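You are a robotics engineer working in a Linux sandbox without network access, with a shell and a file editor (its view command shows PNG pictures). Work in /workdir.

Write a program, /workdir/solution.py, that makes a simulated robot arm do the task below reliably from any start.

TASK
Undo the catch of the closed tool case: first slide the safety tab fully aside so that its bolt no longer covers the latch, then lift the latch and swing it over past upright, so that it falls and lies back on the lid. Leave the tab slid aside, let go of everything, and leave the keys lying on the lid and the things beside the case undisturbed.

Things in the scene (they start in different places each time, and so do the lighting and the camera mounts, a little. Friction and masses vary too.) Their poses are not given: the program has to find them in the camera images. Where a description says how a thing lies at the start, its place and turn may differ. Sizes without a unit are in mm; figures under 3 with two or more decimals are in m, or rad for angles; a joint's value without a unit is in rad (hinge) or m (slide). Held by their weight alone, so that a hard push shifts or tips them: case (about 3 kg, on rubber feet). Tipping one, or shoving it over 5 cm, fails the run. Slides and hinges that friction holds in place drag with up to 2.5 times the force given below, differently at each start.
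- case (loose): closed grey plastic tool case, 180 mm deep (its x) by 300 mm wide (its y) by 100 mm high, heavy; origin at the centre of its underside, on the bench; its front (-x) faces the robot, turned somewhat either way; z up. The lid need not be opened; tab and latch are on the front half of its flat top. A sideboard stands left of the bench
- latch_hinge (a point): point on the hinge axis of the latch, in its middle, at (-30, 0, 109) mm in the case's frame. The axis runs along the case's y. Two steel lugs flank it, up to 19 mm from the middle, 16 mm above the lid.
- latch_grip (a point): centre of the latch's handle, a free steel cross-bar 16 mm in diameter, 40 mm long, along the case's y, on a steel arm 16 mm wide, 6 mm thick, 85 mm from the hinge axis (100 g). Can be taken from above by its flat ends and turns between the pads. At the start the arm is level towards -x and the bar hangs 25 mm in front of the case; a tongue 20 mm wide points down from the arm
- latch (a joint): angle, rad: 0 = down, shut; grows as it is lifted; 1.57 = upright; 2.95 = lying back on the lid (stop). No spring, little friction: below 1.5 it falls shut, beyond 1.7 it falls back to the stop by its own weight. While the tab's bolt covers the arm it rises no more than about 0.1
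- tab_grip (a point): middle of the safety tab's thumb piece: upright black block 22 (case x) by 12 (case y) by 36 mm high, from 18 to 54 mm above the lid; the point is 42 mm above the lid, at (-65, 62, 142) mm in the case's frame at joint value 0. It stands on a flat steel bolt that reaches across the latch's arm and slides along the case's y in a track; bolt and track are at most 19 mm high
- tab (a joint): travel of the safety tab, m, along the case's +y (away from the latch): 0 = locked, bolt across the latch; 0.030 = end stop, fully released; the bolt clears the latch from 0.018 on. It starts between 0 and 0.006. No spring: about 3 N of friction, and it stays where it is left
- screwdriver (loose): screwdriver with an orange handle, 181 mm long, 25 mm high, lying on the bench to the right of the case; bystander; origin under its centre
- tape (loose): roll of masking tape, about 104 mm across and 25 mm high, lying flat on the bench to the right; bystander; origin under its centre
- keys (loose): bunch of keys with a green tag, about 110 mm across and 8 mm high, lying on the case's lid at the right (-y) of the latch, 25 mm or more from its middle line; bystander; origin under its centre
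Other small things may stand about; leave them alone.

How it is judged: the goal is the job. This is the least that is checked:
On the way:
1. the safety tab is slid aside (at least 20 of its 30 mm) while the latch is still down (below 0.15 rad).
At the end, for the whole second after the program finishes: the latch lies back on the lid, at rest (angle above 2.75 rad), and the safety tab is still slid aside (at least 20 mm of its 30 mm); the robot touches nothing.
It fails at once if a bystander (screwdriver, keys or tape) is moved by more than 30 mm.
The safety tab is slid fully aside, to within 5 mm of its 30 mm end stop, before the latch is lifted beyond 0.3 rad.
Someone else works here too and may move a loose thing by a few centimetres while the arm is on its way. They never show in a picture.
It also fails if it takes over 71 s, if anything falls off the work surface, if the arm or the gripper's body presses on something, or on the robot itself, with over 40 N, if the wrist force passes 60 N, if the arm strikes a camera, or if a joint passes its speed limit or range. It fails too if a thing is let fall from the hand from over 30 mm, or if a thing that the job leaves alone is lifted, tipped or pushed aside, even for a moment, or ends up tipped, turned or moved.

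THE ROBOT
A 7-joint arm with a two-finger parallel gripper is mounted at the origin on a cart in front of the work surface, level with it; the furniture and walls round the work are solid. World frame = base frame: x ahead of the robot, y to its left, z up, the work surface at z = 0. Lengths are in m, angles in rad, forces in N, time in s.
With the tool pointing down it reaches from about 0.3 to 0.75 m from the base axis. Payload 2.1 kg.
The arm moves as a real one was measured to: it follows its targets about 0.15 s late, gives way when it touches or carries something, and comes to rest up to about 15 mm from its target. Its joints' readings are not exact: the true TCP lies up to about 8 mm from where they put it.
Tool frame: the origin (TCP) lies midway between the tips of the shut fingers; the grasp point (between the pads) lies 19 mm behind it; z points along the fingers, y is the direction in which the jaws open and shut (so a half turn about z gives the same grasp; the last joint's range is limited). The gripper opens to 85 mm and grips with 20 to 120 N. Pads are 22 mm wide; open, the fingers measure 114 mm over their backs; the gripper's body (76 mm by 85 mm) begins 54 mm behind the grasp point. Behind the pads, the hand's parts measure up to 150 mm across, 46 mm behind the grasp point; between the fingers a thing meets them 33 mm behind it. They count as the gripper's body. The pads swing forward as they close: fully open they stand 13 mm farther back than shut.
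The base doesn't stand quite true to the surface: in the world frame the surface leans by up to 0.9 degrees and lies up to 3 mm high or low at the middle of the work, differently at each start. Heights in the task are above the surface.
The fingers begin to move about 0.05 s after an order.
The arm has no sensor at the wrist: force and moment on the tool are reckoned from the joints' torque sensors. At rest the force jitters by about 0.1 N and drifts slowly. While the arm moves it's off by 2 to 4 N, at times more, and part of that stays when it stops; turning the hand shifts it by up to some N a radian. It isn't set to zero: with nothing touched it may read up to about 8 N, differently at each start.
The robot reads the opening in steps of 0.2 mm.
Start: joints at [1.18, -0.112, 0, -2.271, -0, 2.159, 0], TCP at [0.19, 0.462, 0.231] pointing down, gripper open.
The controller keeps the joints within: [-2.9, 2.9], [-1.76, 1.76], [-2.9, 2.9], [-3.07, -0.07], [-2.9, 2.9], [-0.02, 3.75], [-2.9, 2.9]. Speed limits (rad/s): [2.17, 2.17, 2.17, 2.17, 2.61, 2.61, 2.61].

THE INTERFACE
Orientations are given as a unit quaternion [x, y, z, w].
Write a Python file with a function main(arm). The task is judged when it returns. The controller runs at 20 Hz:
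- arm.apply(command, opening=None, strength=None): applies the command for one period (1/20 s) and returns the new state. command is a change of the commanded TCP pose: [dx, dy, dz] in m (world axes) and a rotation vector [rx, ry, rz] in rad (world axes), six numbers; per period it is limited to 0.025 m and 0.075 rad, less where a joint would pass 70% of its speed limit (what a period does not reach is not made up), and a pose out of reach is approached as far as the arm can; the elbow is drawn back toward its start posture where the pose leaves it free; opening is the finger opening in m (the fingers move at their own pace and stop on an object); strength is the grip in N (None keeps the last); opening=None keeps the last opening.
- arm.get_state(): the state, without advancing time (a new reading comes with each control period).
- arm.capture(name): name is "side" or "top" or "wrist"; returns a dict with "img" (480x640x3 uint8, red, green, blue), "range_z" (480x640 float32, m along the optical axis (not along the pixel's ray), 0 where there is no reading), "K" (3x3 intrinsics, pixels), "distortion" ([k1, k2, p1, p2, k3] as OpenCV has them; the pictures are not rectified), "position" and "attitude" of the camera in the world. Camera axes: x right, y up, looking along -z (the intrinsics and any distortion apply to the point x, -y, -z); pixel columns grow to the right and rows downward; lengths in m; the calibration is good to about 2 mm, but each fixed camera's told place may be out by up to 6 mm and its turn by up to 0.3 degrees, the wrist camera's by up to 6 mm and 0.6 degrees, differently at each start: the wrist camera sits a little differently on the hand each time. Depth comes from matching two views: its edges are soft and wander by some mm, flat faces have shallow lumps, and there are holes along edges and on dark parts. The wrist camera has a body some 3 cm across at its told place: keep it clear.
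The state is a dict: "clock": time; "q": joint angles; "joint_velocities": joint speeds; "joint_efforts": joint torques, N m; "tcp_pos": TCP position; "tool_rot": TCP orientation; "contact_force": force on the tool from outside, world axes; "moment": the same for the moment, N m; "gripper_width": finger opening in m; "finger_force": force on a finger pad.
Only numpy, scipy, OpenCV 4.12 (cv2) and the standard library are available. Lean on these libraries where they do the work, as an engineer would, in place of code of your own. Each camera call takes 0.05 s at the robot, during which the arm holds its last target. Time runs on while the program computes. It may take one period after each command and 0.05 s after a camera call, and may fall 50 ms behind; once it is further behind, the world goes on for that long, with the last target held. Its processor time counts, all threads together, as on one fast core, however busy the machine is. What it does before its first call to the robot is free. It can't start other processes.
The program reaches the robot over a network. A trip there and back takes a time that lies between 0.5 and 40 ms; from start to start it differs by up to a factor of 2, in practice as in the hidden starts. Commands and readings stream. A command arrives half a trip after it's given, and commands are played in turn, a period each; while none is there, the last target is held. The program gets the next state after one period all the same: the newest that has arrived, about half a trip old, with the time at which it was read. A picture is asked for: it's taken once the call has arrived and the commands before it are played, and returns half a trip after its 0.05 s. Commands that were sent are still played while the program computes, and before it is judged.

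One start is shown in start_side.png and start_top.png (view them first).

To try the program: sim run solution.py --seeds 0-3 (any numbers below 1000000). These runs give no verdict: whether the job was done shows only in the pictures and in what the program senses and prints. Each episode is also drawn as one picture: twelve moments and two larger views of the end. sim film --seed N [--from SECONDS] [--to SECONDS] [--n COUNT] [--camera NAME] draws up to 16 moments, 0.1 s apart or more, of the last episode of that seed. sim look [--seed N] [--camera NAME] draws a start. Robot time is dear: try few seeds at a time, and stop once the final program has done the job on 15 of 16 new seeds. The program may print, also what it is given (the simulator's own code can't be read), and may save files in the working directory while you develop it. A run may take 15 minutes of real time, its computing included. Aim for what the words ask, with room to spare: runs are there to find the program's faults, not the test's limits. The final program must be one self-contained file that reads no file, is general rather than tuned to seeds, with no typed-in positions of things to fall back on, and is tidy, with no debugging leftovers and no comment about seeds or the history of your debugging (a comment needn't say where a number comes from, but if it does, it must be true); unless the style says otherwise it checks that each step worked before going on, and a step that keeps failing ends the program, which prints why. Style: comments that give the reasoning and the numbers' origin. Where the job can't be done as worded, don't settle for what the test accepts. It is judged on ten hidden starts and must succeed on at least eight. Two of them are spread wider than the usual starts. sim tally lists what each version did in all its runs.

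View /workdir/start_side.png

View /workdir/start_top.png

```bash
cd /workdir; ls -la; sim --help; sim run --help; sim film --help; sim look --help; python3 -V; nproc
```

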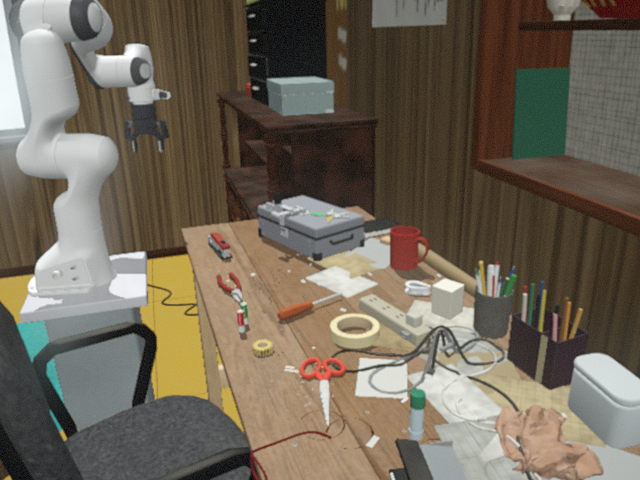

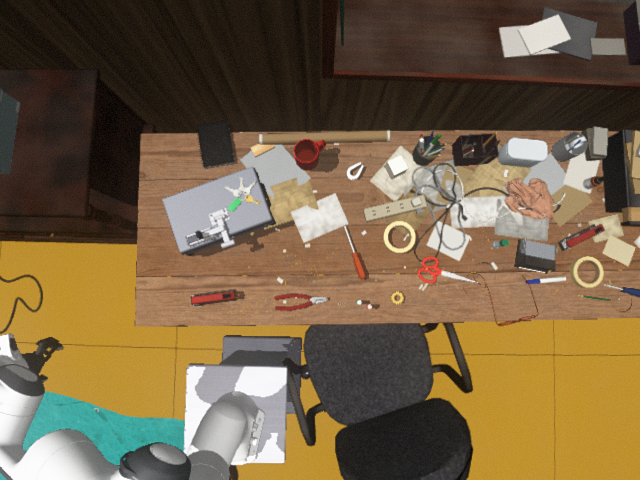

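```text
total 1060
drwxr-xr-x  3 agent agent   4096 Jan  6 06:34 .
drwxr-xr-x 23 root  root    4096 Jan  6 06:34 ..
drwxr-xr-x  2 agent agent   4096 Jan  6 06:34 pics
-rw-r--r--  1 agent agent 541655 Jan  1  1970 start_side.png
-rw-r--r--  1 agent agent 524521 Jan  1  1970 start_top.png
usage: sim [-h] {run,look,film,tally} ...

positional arguments:
  {run,look,film,tally}

options:
  -h, --help            show this help message and exit
usage: sim run [-h] [--seeds SEEDS] [--film] program

positional arguments:
  program

options:
  -h, --help     show this help message and exit
  --seeds SEEDS
  --film
usage: sim film [-h] [--seed SEED] [--from START] [--to STOP] [--n N]
                [--camera CAMERA]

options:
  -h, --help       show this help message and exit
  --seed SEED
  --from START
  --to STOP
  --n N
  --camera CAMERA
usage: sim look [-h] [--seed SEED] [--camera CAMERA]

options:
  -h, --help       show this help message and exit
  --seed SEED
  --camera CAMERA
Python 3.13.15
4
```

```bash
cd /workdir; cat > cap.py <<'E'
import numpy as np, pickle, time
def main(arm):
    s=arm.get_state(); print(s)
    d={n:arm.capture(n) for n in ("top","side","wrist")}
    for n in d: print(n,{k:v for k,v in d[n].items() if k not in("img","range_z")})
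    d['s']=s
    pickle.dump(d,open('cap_%d.pkl'%(time.time_ns()%10**9),'wb'))
E
time sim run cap.py --seeds 0-1; ls . pics; for s in 2 3 4 5; do sim look --seed $s --camera top; done
```

```text
seed 0: ran (1.49 s)
  peaks (forces smoothed over 0.04 s; joint_speed as a share of its limit): {'wrist_N': 0.04, 'joint_speed': 0.0}
  printed:
    {'clock': 0.0, 'q': array([ 1.17999827e+00, -1.08431723e-01,  8.87411468e-06, -2.27015128e+00,
           -6.33819779e-07,  2.15927597e+00,  3.47730589e-06]), 'joint_velocities': array([-1.34339458e-03, -8.64822363e-04, -7.72910071e-04, -8.68429233e-05,
            8.06233021e-04,  2.23486901e-03,  3.10509360e-04]), 'joint_efforts': array([  0.43698977, -28.20748502,   0.31675675,  23.0274842 ,
             0.76790219,   2.17467237,  -0.16511742]), 'tcp_pos': array([0.19045157, 0.46228542, 0.23003112]), 'tool_rot': array([ 8.30938955e-01,  5.56362256e-01, -1.01482275e-03,  6.80382917e-04]), 'contact_force': array([ 1.60093269,  1.66499273, -2.69879017]), 'moment': array([ 0.20340489, -0.37991506, -0.11556922]), 'finger_force': 0.0, 'gripper_width': 0.085332}
    top {'K': array([[455.5764918 ,   0.        , 324.57683036],
           [  0.        , 455.5764918 , 236.95312067],
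           [  0.        ,   0.        ,   1.        ]]), 'distortion': array([-0.05778535,  0.        ,  0.        ,  0.        ,  0.        ]), 'position': array([ 0.43990582, -0.26641693,  1.45155466]), 'attitude': array([ 0.03868079, -0.03395958, -0.70534764,  0.70699028])}
    side {'K': array([[547.25244682,   0.        , 317.28479953],
           [  0.        , 547.25244682, 239.99011422],
           [  0.        ,   0.        ,   1.        ]]), 'distortion': array([-0.07596308,  0.        ,  0.        ,  0.        ,  0.        ]), 'position': array([ 0.20371276, -1.44974019,  0.58881545]), 'attitude': array([ 0.55878841, -0.07606452, -0.13314697,  0.81501017])}
    wrist {'K': array([[388.16372185,   0.        , 314.95604161],
           [  0.        , 388.16372185, 236.17853772],
           [  0.        ,   0.        ,   1.        ]]), 'distortion': array([-0.05170771,  0.        ,  0.        ,  0.        ,  0.        ]), 'position': array([0.17083378, 0.39095441, 0.37318506]), 'attitude': array([-0.02911868, -0.1429606 ,  0.97043846,  0.19225908])}
seed 1: ran (1.48 s)
  peaks (forces smoothed over 0.04 s; joint_speed as a share of its limit): {'wrist_N': 0.04, 'joint_speed': 0.0}
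  printed:
    {'clock': 0.0, 'q': array([ 1.18000036e+00, -1.08407379e-01,  3.94950778e-05, -2.27014725e+00,
           -2.65320796e-07,  2.15928432e+00, -9.13195125e-07]), 'joint_velocities': array([-1.12061885e-03,  6.11137236e-05,  1.87578979e-03,  1.16780139e-03,
            7.63936128e-04,  9.87535432e-04,  7.51911193e-04]), 'joint_efforts': array([  0.23979957, -27.02266608,   0.13204397,  23.87869272,
             0.54327246,   2.98396544,  -0.18512517]), 'tcp_pos': array([0.19043737, 0.46229295, 0.23002149]), 'tool_rot': array([ 8.30928737e-01,  5.56377503e-01, -1.01894902e-03,  6.84975637e-04]), 'contact_force': array([-0.14215525, -2.59402278, -0.7230823 ]), 'moment': array([-0.11033274,  0.03094632, -0.12856176]), 'finger_force': 0.0, 'gripper_width': 0.085332}
    top {'K': array([[455.5764918 ,   0.        , 324.57683036],
           [  0.        , 455.5764918 , 236.95312067],
           [  0.        ,   0.        ,   1.        ]]), 'distortion': array([-0.05778535,  0.        ,  0.        ,  0.        ,  0.        ]), 'position': array([ 0.45725159, -0.26380209,  1.44560976]), 'attitude': array([-0.0212454 ,  0.02587387,  0.71339158, -0.69996544])}
    side {'K': array([[547.25244682,   0.        , 317.28479953],
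           [  0.        , 547.25244682, 239.99011422],
           [  0.        ,   0.        ,   1.        ]]), 'distortion': array([-0.07596308,  0.        ,  0.        ,  0.        ,  0.        ]), 'position': array([ 0.22886942, -1.43928071,  0.62413811]), 'attitude': array([ 0.5400994 , -0.07039827, -0.1283681 ,  0.82876918])}
    wrist {'K': array([[388.16372185,   0.        , 314.95604161],
           [  0.        , 388.16372185, 236.17853772],
           [  0.        ,   0.        ,   1.        ]]), 'distortion': array([-0.05170771,  0.        ,  0.        ,  0.        ,  0.        ]), 'position': array([0.17081993, 0.39096416, 0.37317402]), 'attitude': array([-0.02911683, -0.14295419,  0.9704427 ,  0.19224276])}
2 run
.:
cap.py
cap_117052897.pkl
cap_70900033.pkl
pics
start_side.png
start_top.png

pics:
picture: /workdir/pics/look_1.png
picture: /workdir/pics/look_2.png
picture: /workdir/pics/look_3.png
picture: /workdir/pics/look_4.png

real	0m8.735s
user	0m0.034s
sys	0m0.007s
```

```bash
cd /workdir; python3 -c "
import cv2,numpy as np,pickle,glob
ims=[cv2.imread(f'pics/look_{i}.png') for i in range(1,5)]
print(ims[0].shape)
cv2.imwrite('m.png',np.vstack([np.hstack(ims[:2]),np.hstack(ims[2:])]))
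d=pickle.load(open('cap_70900033.pkl','rb'))
t=d['top'];z=t['range_z']
a=cv2.resize(t['img'][130:290,130:330,::-1],None,fx=3.2,fy=3,interpolation=cv2.INTER_CUBIC)
b=cv2.resize(cv2.applyColorMap(np.clip((1.55-z[130:290,130:330])/0.3*255,0,255).astype(np.uint8),cv2.COLORMAP_JET),None,fx=3.2,fy=3,interpolation=0)
w=d['wrist']
c=cv2.applyColorMap(np.clip(w['range_z']/1.2*255,0,255).astype(np.uint8),cv2.COLORMAP_JET)
cv2.imwrite('n.png',np.vstack([np.hstack([a,b]),np.hstack([w['img'][...,::-1],c])]))
from scipy.spatial.transform import Rotation as R
s=d['s'];Rt=R.from_quat(s['tool_rot']);print(Rt.as_matrix().round(3));print(Rt.inv().apply(w['position']-s['tcp_pos']),(Rt.inv()*R.from_quat(w['attitude'])).as_matrix().round(3))
"
```

View /workdir/m.png

View /workdir/n.png

```text
(480, 640, 3)
[[ 0.381  0.925 -0.001]
 [ 0.925 -0.381 -0.002]
 [-0.002  0.    -1.   ]]
[-0.07377561  0.00903296 -0.14297408] [[ 0.001 -0.957 -0.291]
 [-1.    -0.    -0.002]
 [ 0.002  0.291 -0.957]]
```

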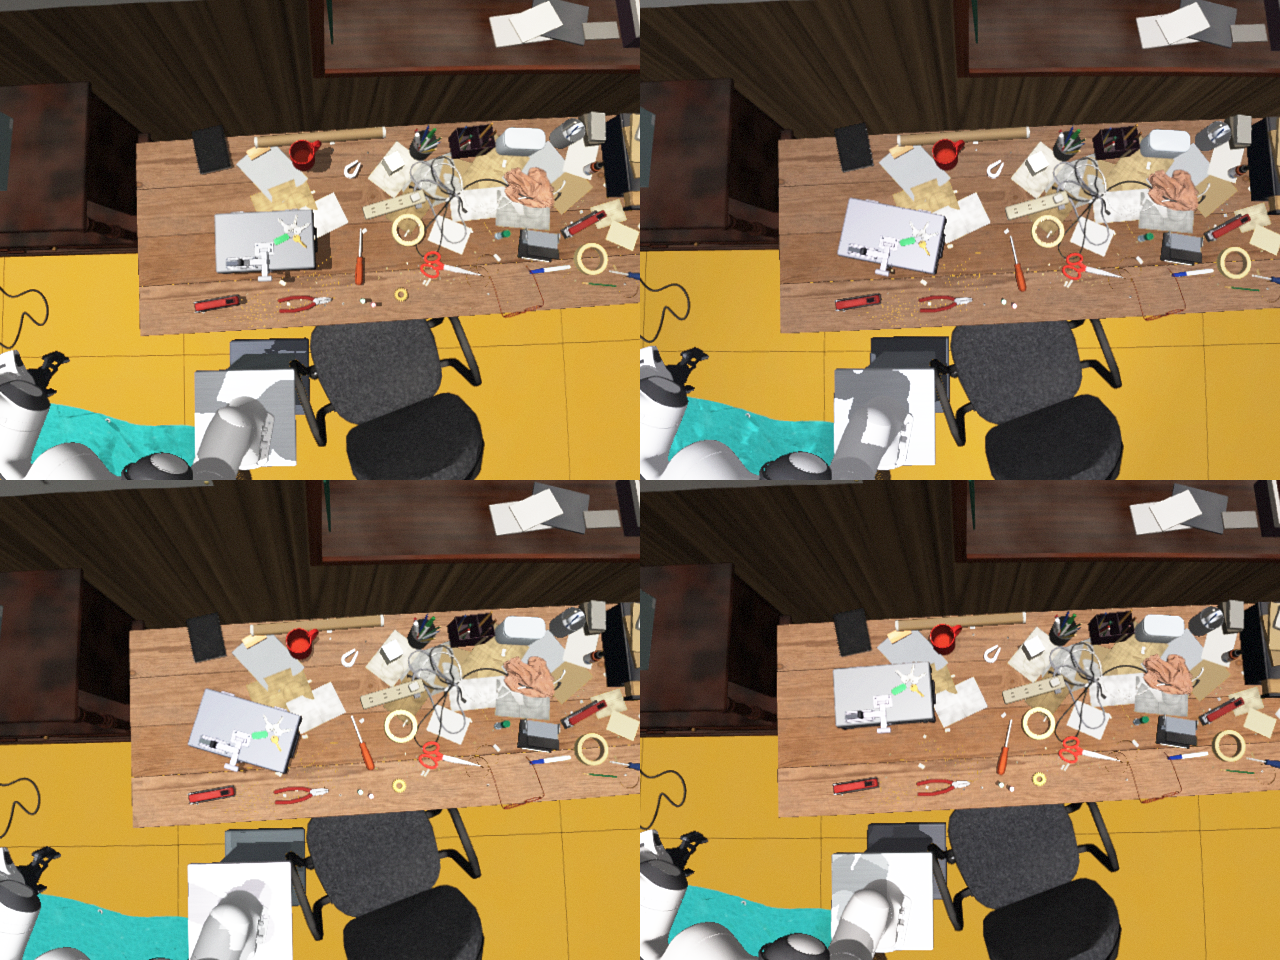

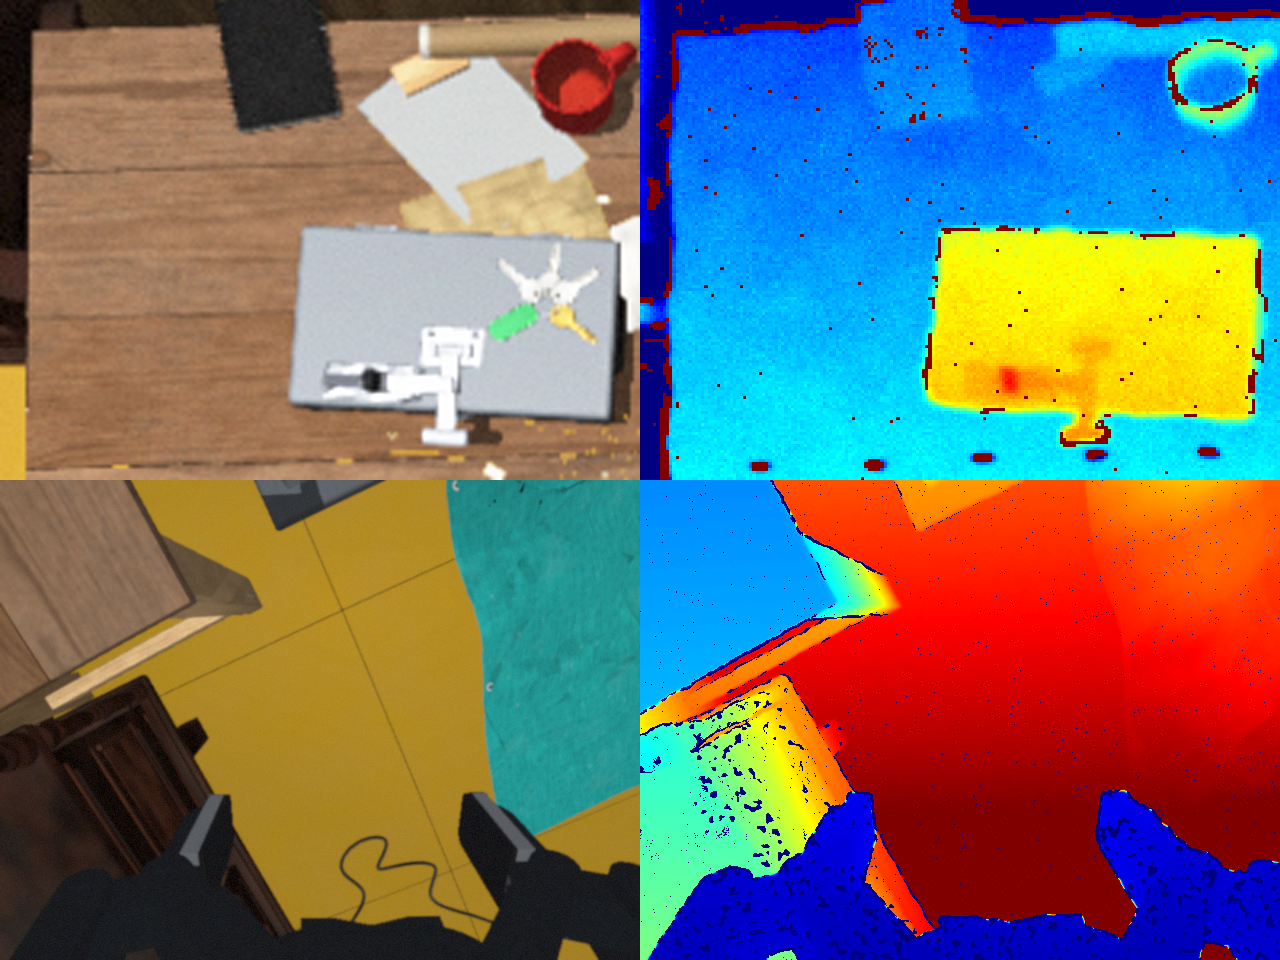

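```bash
cd /workdir; mkdir -p d; cat > exp1.py <<'E'
import numpy as np, pickle, time, cv2
from scipy.spatial.transform import Rotation as R
def cloud(c):
    h,w=c['range_z'].shape
    uv=np.stack(np.meshgrid(np.arange(w),np.arange(h)),-1).reshape(-1,1,2).astype(np.float32)
    n=cv2.undistortPoints(uv,c['K'],c['distortion']).reshape(h,w,2);z=c['range_z']
    p=np.stack([n[...,0]*z,-n[...,1]*z,-z],-1)
    return p@R.from_quat(c['attitude']).as_matrix().T+c['position']
def main(arm):
    top=arm.capture('top');P=cloud(top)
    m=(top['range_z']>0)&(abs(P[...,2]-.105)<.025)&(P[...,0]>.25)&(P[...,0]<.9)&(abs(P[...,1])<.45)
    n,l,st,_=cv2.connectedComponentsWithStats(cv2.morphologyEx(m.astype(np.uint8),cv2.MORPH_OPEN,np.ones((3,3))))
    k=1+np.argmax(st[1:,4]);mm=cv2.morphologyEx(cv2.morphologyEx((l==k).astype(np.uint8),cv2.MORPH_CLOSE,np.ones((5,5))),cv2.MORPH_OPEN,np.ones((19,19)))>0
    c,sz,a=cv2.minAreaRect(P[mm&m][:,:2].astype(np.float32));yaw=np.radians((a+45)%90-45);print(c,sz,yaw)
    Rc=R.from_euler('z',yaw);W=lambda *p:Rc.apply(p)+[c[0],c[1],0]
    Rt=Rc*R.from_euler('x',np.pi)
    s=arm.get_state();cp=s['tcp_pos'].copy();cr=R.from_quat(s['tool_rot']);log=[];caps=[]
    def go(p,r,T,op=None,hold=15):
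        nonlocal cp,cr
        p0,r0=cp.copy(),cr;rv=(r*r0.inv()).as_rotvec();N=int(T*20)
        for i in range(1,N+hold+1):
            u=min(i/N,1);u=u*u*(3-2*u)
            pn=p0+u*(p-p0);rn=R.from_rotvec(rv*u)*r0
            s=arm.apply(np.r_[pn-cp,(rn*cr.inv()).as_rotvec()],opening=op);cp,cr=pn,rn
            log.append((s,cp.copy(),cr.as_quat()))
        print(round(s['clock'],2),((s['tcp_pos']-cp)*1e3).round(1),np.degrees((R.from_quat(s['tool_rot'])*cr.inv()).as_rotvec()).round(2),s['contact_force'].round(1),s['gripper_width'])
    def cap(): caps.append((arm.capture('wrist'),arm.get_state()))
    go(W(-.05,0,.30),Rt,3.5);cap()
    go(W(-.06,.02,.22),Rt,1.5,.05);cap()
    go(W(-.065,.062,.19),Rt,1.,.04);cap()
    go(W(-.115,0,.19),Rt,1.,.07);cap()
    go(W(-.115,0,.16),Rt,1.,.07);cap()
    go(W(-.115,0,.22),Rt,1.,.0);cap()
    go(W(-.115,0,.22),Rt,.5,.02);cap()
    pickle.dump(dict(top=top,log=log,caps=caps,case=(c,yaw)),open('d/e1_%d.pkl'%time.time_ns(),'wb'))
E
sim run exp1.py --seeds 0-2; ls d pics
```

```text
seed 0: ran (16.57 s)
  peaks (forces smoothed over 0.04 s; joint_speed as a share of its limit): {'wrist_N': 0.8, 'joint_speed': 0.21}
  printed:
    (0.5810184478759766, -0.09526734054088593) (0.303554505109787, 0.18000535666942596) -0.03342027483551337
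    4.31 [ 1.5 -2.3 -1.2] [-1.09 -1.37 -0.67] [ 5.3 -2.7 -3.7] 0.085332
    6.62 [-3.  -2.2  1. ] [-0.74  1.08  0.55] [ 6.4 -2.8 -3.7] 0.050076
    8.43 [-2.8 -2.7  1.1] [-0.6   1.01  1.47] [ 7.3 -2.2 -3.7] 0.039936
    10.25 [-0.1  0.5 -1.2] [ 0.11  1.3  -0.89] [ 5.9 -4.3 -3.2] 0.070044
    12.06 [-2.6  0.2  1. ] [-0.2   1.03 -0.77] [ 5.1 -3.2 -4.2] 0.070044
    13.88 [ 4.2 -1.  -3.1] [-0.55 -1.12 -0.79] [ 5.7 -3.6 -3. ] 0.0
    15.19 [ 4.1 -1.3 -3.1] [-0.61 -1.11 -0.77] [ 5.6 -3.6 -3. ] 0.019968
seed 1: ran (16.55 s)
  peaks (forces smoothed over 0.04 s; joint_speed as a share of its limit): {'wrist_N': 0.77, 'joint_speed': 0.16}
  printed:
    (0.5682713389396667, 0.04408806562423706) (0.3012954294681549, 0.1795758754014969) -0.048279781611773986
    4.31 [ 2.3 -2.1 -1.4] [-0.51 -1.6   1.29] [-4.4 -0.6 -2.1] 0.085332
    6.62 [-2.2 -2.9  1.1] [-0.9   0.86  1.42] [-5.8 -1.9 -0. ] 0.050076
    8.43 [-1.7 -4.   0.9] [-0.92  0.79  1.45] [-3.8 -2.4  0.5] 0.039936
    10.25 [-0.7  1.  -0.8] [-0.33  1.24 -0.85] [-4.3 -1.6 -0. ] 0.070044
    12.06 [-2.6 -0.2  1.1] [-0.49  0.92 -0.76] [-3.8 -2.7 -0.6] 0.070044
    13.88 [ 4.3  0.4 -3.1] [-0.23 -1.25 -0.76] [-4.5 -2.1 -0.3] 0.0
    15.18 [ 4.3  0.2 -3.1] [-0.29 -1.26 -0.74] [-4.6 -2.  -0.4] 0.019968
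seed 2: ran (16.58 s)
  peaks (forces smoothed over 0.04 s; joint_speed as a share of its limit): {'wrist_N': 0.84, 'joint_speed': 0.21}
  printed:
    (0.5620051622390747, -0.08444221317768097) (0.2995589077472687, 0.1825079321861267) -0.012532836089912895
    4.31 [ 1.6 -2.2 -1.2] [-1.   -1.43 -0.68] [-0.9 -2.2 -1.2] 0.085332
    6.62 [-3.  -2.1  1.2] [-0.76  1.06  0.27] [-1.8 -1.4 -1.6] 0.050076
    8.44 [-2.8 -2.8  1.2] [-0.59  1.    1.46] [-1.8 -1.8 -3.3] 0.039936
    10.26 [-0.2  1.2 -1. ] [ 0.27  1.29 -0.93] [-2.1 -1.9 -2.2] 0.070044
    12.07 [-2.6  0.4  1.1] [-0.14  1.02 -0.77] [-1.6 -2.4 -1.9] 0.070044
    13.89 [ 4.2 -1.  -3.1] [-0.54 -1.12 -0.76] [-2.  -2.1 -2.8] 0.0
    15.21 [ 4.1 -1.3 -3.1] [-0.63 -1.11 -0.74] [-1.9 -1.8 -2.9] 0.019968
seed 0 drawn, picture: /workdir/pics/film_5_0.png
seed 1 drawn, picture: /workdir/pics/film_5_1.png
seed 2 drawn, picture: /workdir/pics/film_5_2.png
3 run
d:
e1_1799217360375604141.pkl
e1_1799217360473422241.pkl
e1_1799217362503657387.pkl

pics:
film_5_0.png
film_5_1.png
film_5_2.png
look_1.png
look_2.png
look_3.png
look_4.png
```

```bash
cd /workdir; python3 -c "
import cv2,numpy as np,pickle,glob
from exp1 import cloud
d=pickle.load(open(sorted(glob.glob('d/e1*'))[0],'rb'))
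rows=[]
for i in (0,1,2,3,4,5):
  c,s=d['caps'][i];P=cloud(c);h=cv2.applyColorMap(np.clip((P[...,2]-.08)/.1*255,0,255).astype(np.uint8),cv2.COLORMAP_JET);h[c['range_z']==0]=0
  rows.append(np.hstack([c['img'][...,::-1],h]))
cv2.imwrite('m.png',np.vstack(rows[:3]));cv2.imwrite('n.png',np.vstack(rows[3:]))
"
```

View /workdir/m.png

View /workdir/n.png

View /workdir/pics/film_5_0.png

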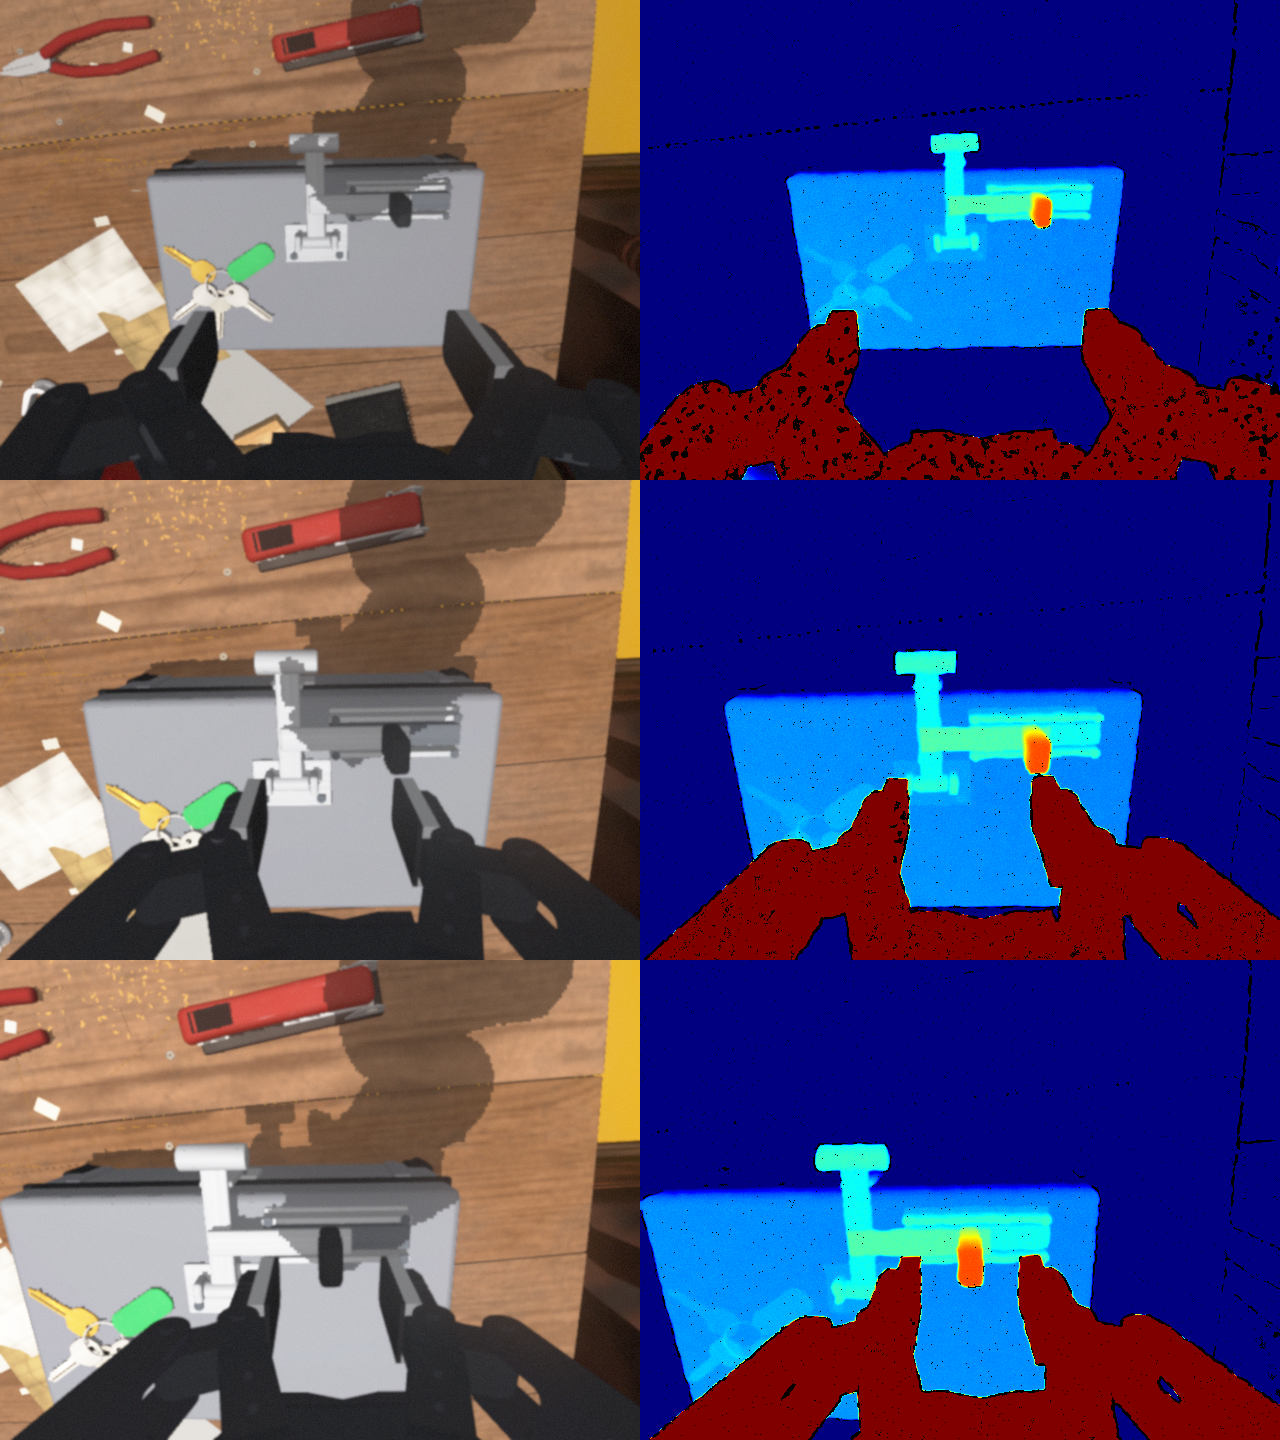

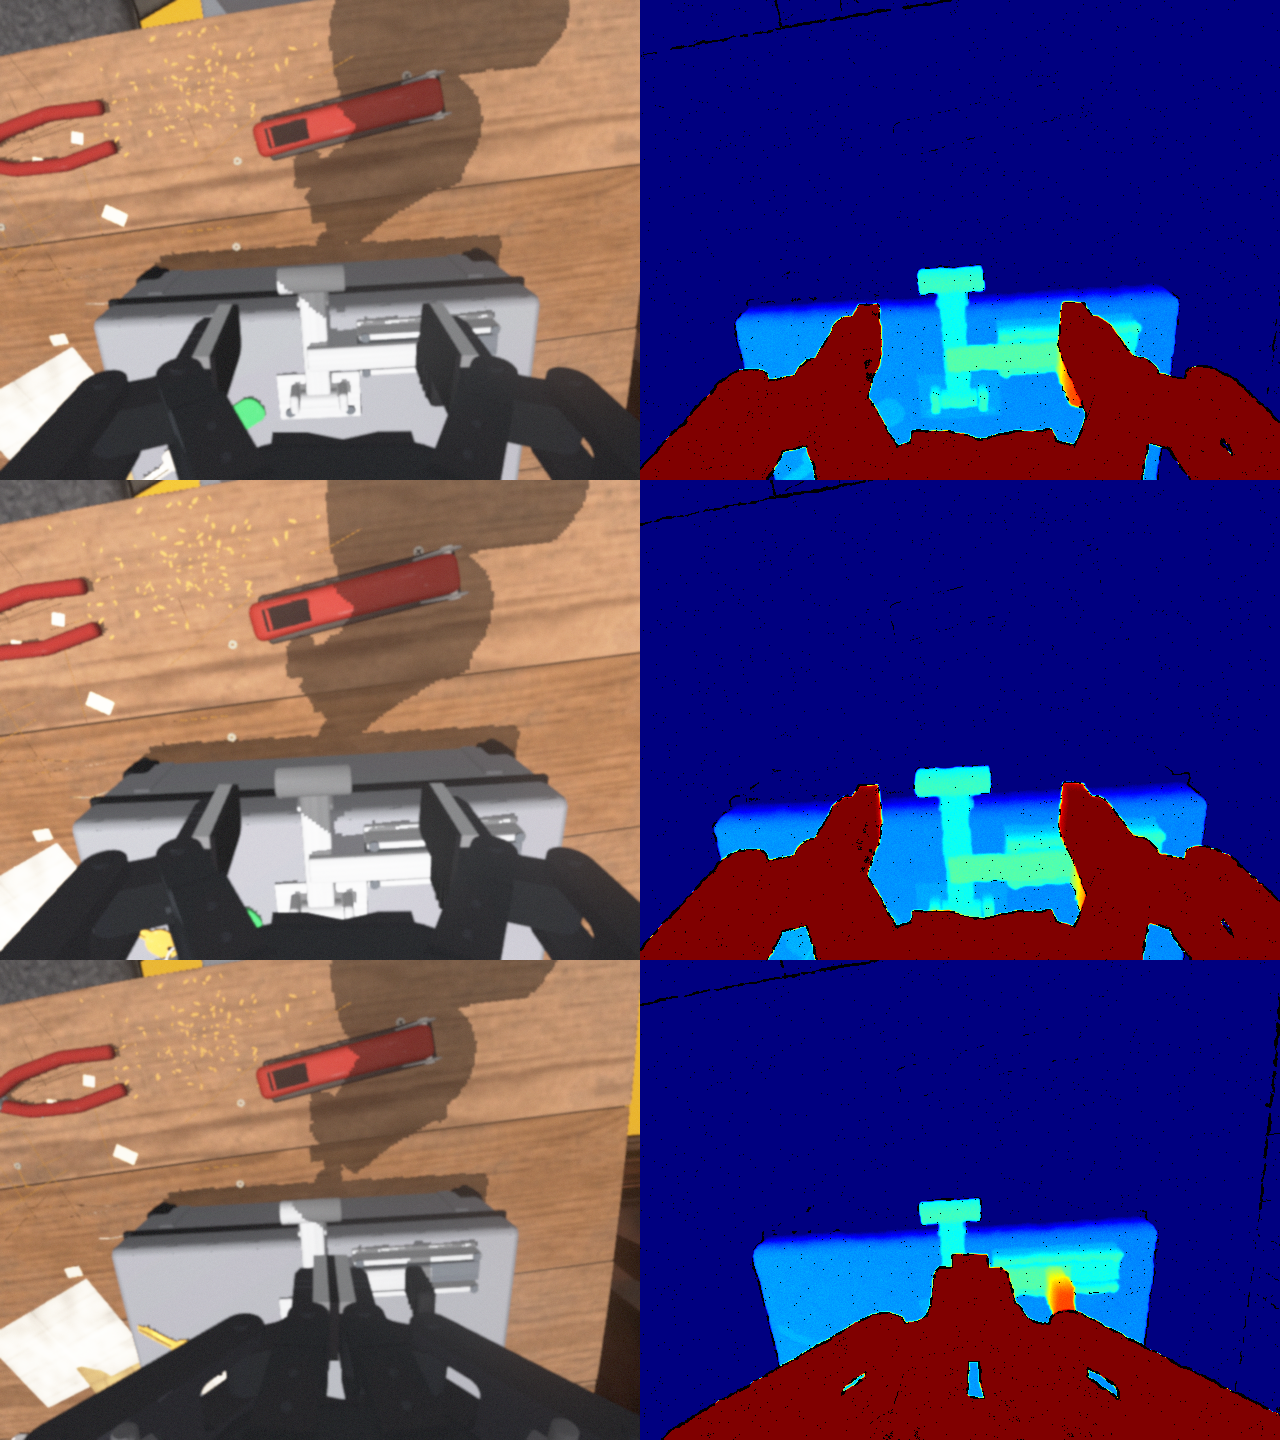

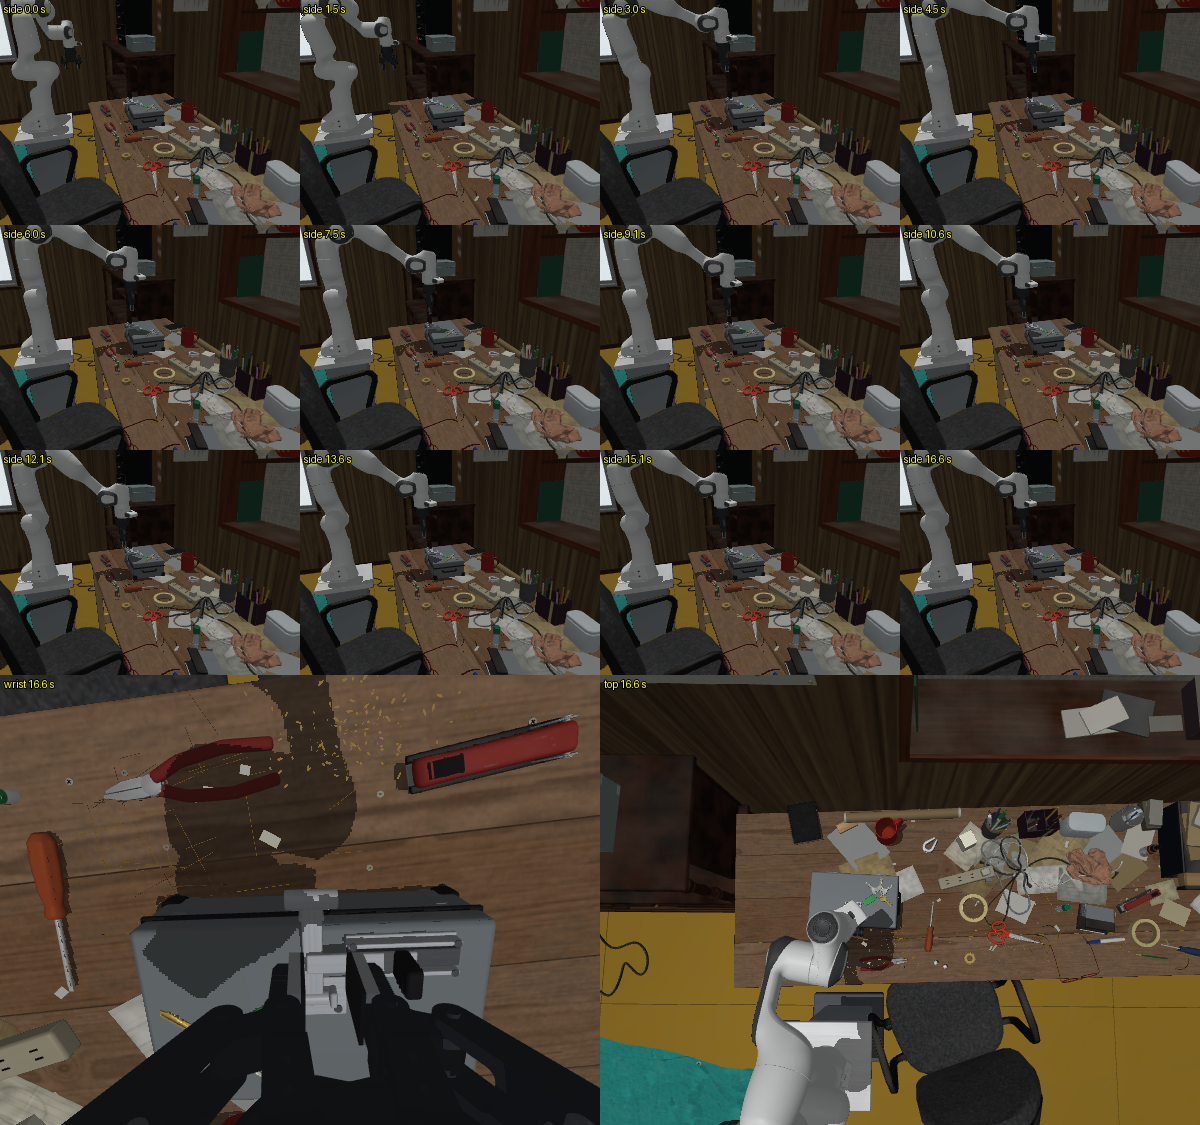

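```bash
cd /workdir; cat > an.py <<'E'
import cv2,numpy as np,pickle,glob
from exp1 import cloud,R
def plot(p,ax,rng,col,sc=6):
    im=np.zeros((int((rng[3]-rng[2])*sc),int((rng[1]-rng[0])*sc),3),np.uint8)
    for g in range(-200,200,10):
        cv2.line(im,(int((g-rng[0])*sc),0),(int((g-rng[0])*sc),2000),(90,90,90) if g else (0,0,200));cv2.line(im,(0,int((g-rng[2])*sc)),(2000,int((g-rng[2])*sc)),(90,90,90) if g else (0,0,200))
    u=((p[:,ax[0]]-rng[0])*sc).astype(int);v=((p[:,ax[1]]-rng[2])*sc).astype(int);k=(u>=0)&(v>=0)&(u<im.shape[1])&(v<im.shape[0])
    im[v[k],u[k]]=np.clip(col[k].astype(int)*2+60,0,255);return im
rows=[]
for f in sorted(glob.glob('d/e1*')):
  d=pickle.load(open(f,'rb'));row=[]
  for i in (2,5):
    c,s=d['caps'][i];P=cloud(c);k=c['range_z']>0
    Rt=R.from_quat(s['tool_rot']);T=Rt.inv().apply(P[k]-s['tcp_pos'])*1e3;col=c['img'][k]
    print(Rt.inv().apply(c['position']-s['tcp_pos'])*1e3)
    m=(T[:,2]>-55)&(T[:,2]<12)
    row+=[plot(T[m],(1,2),(-40,40,-55,15),col[m]),plot(T[m],(0,2),(-25,25,-55,15),col[m])]
  rows.append(np.hstack(row))
cv2.imwrite('m.png',np.vstack(rows))
E
python3 an.py
```

View /workdir/m.png

```text
[ -73.77580282    9.0315164  -142.96834618]
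[ -73.77717086    9.02361037 -142.96969243]
[ -73.78034194    9.09718315 -142.97444779]
[ -73.77638733    9.02902513 -142.9716877 ]
[ -73.78401453    9.06612763 -142.96721838]
[ -73.78077434    9.02047342 -142.96427555]
```

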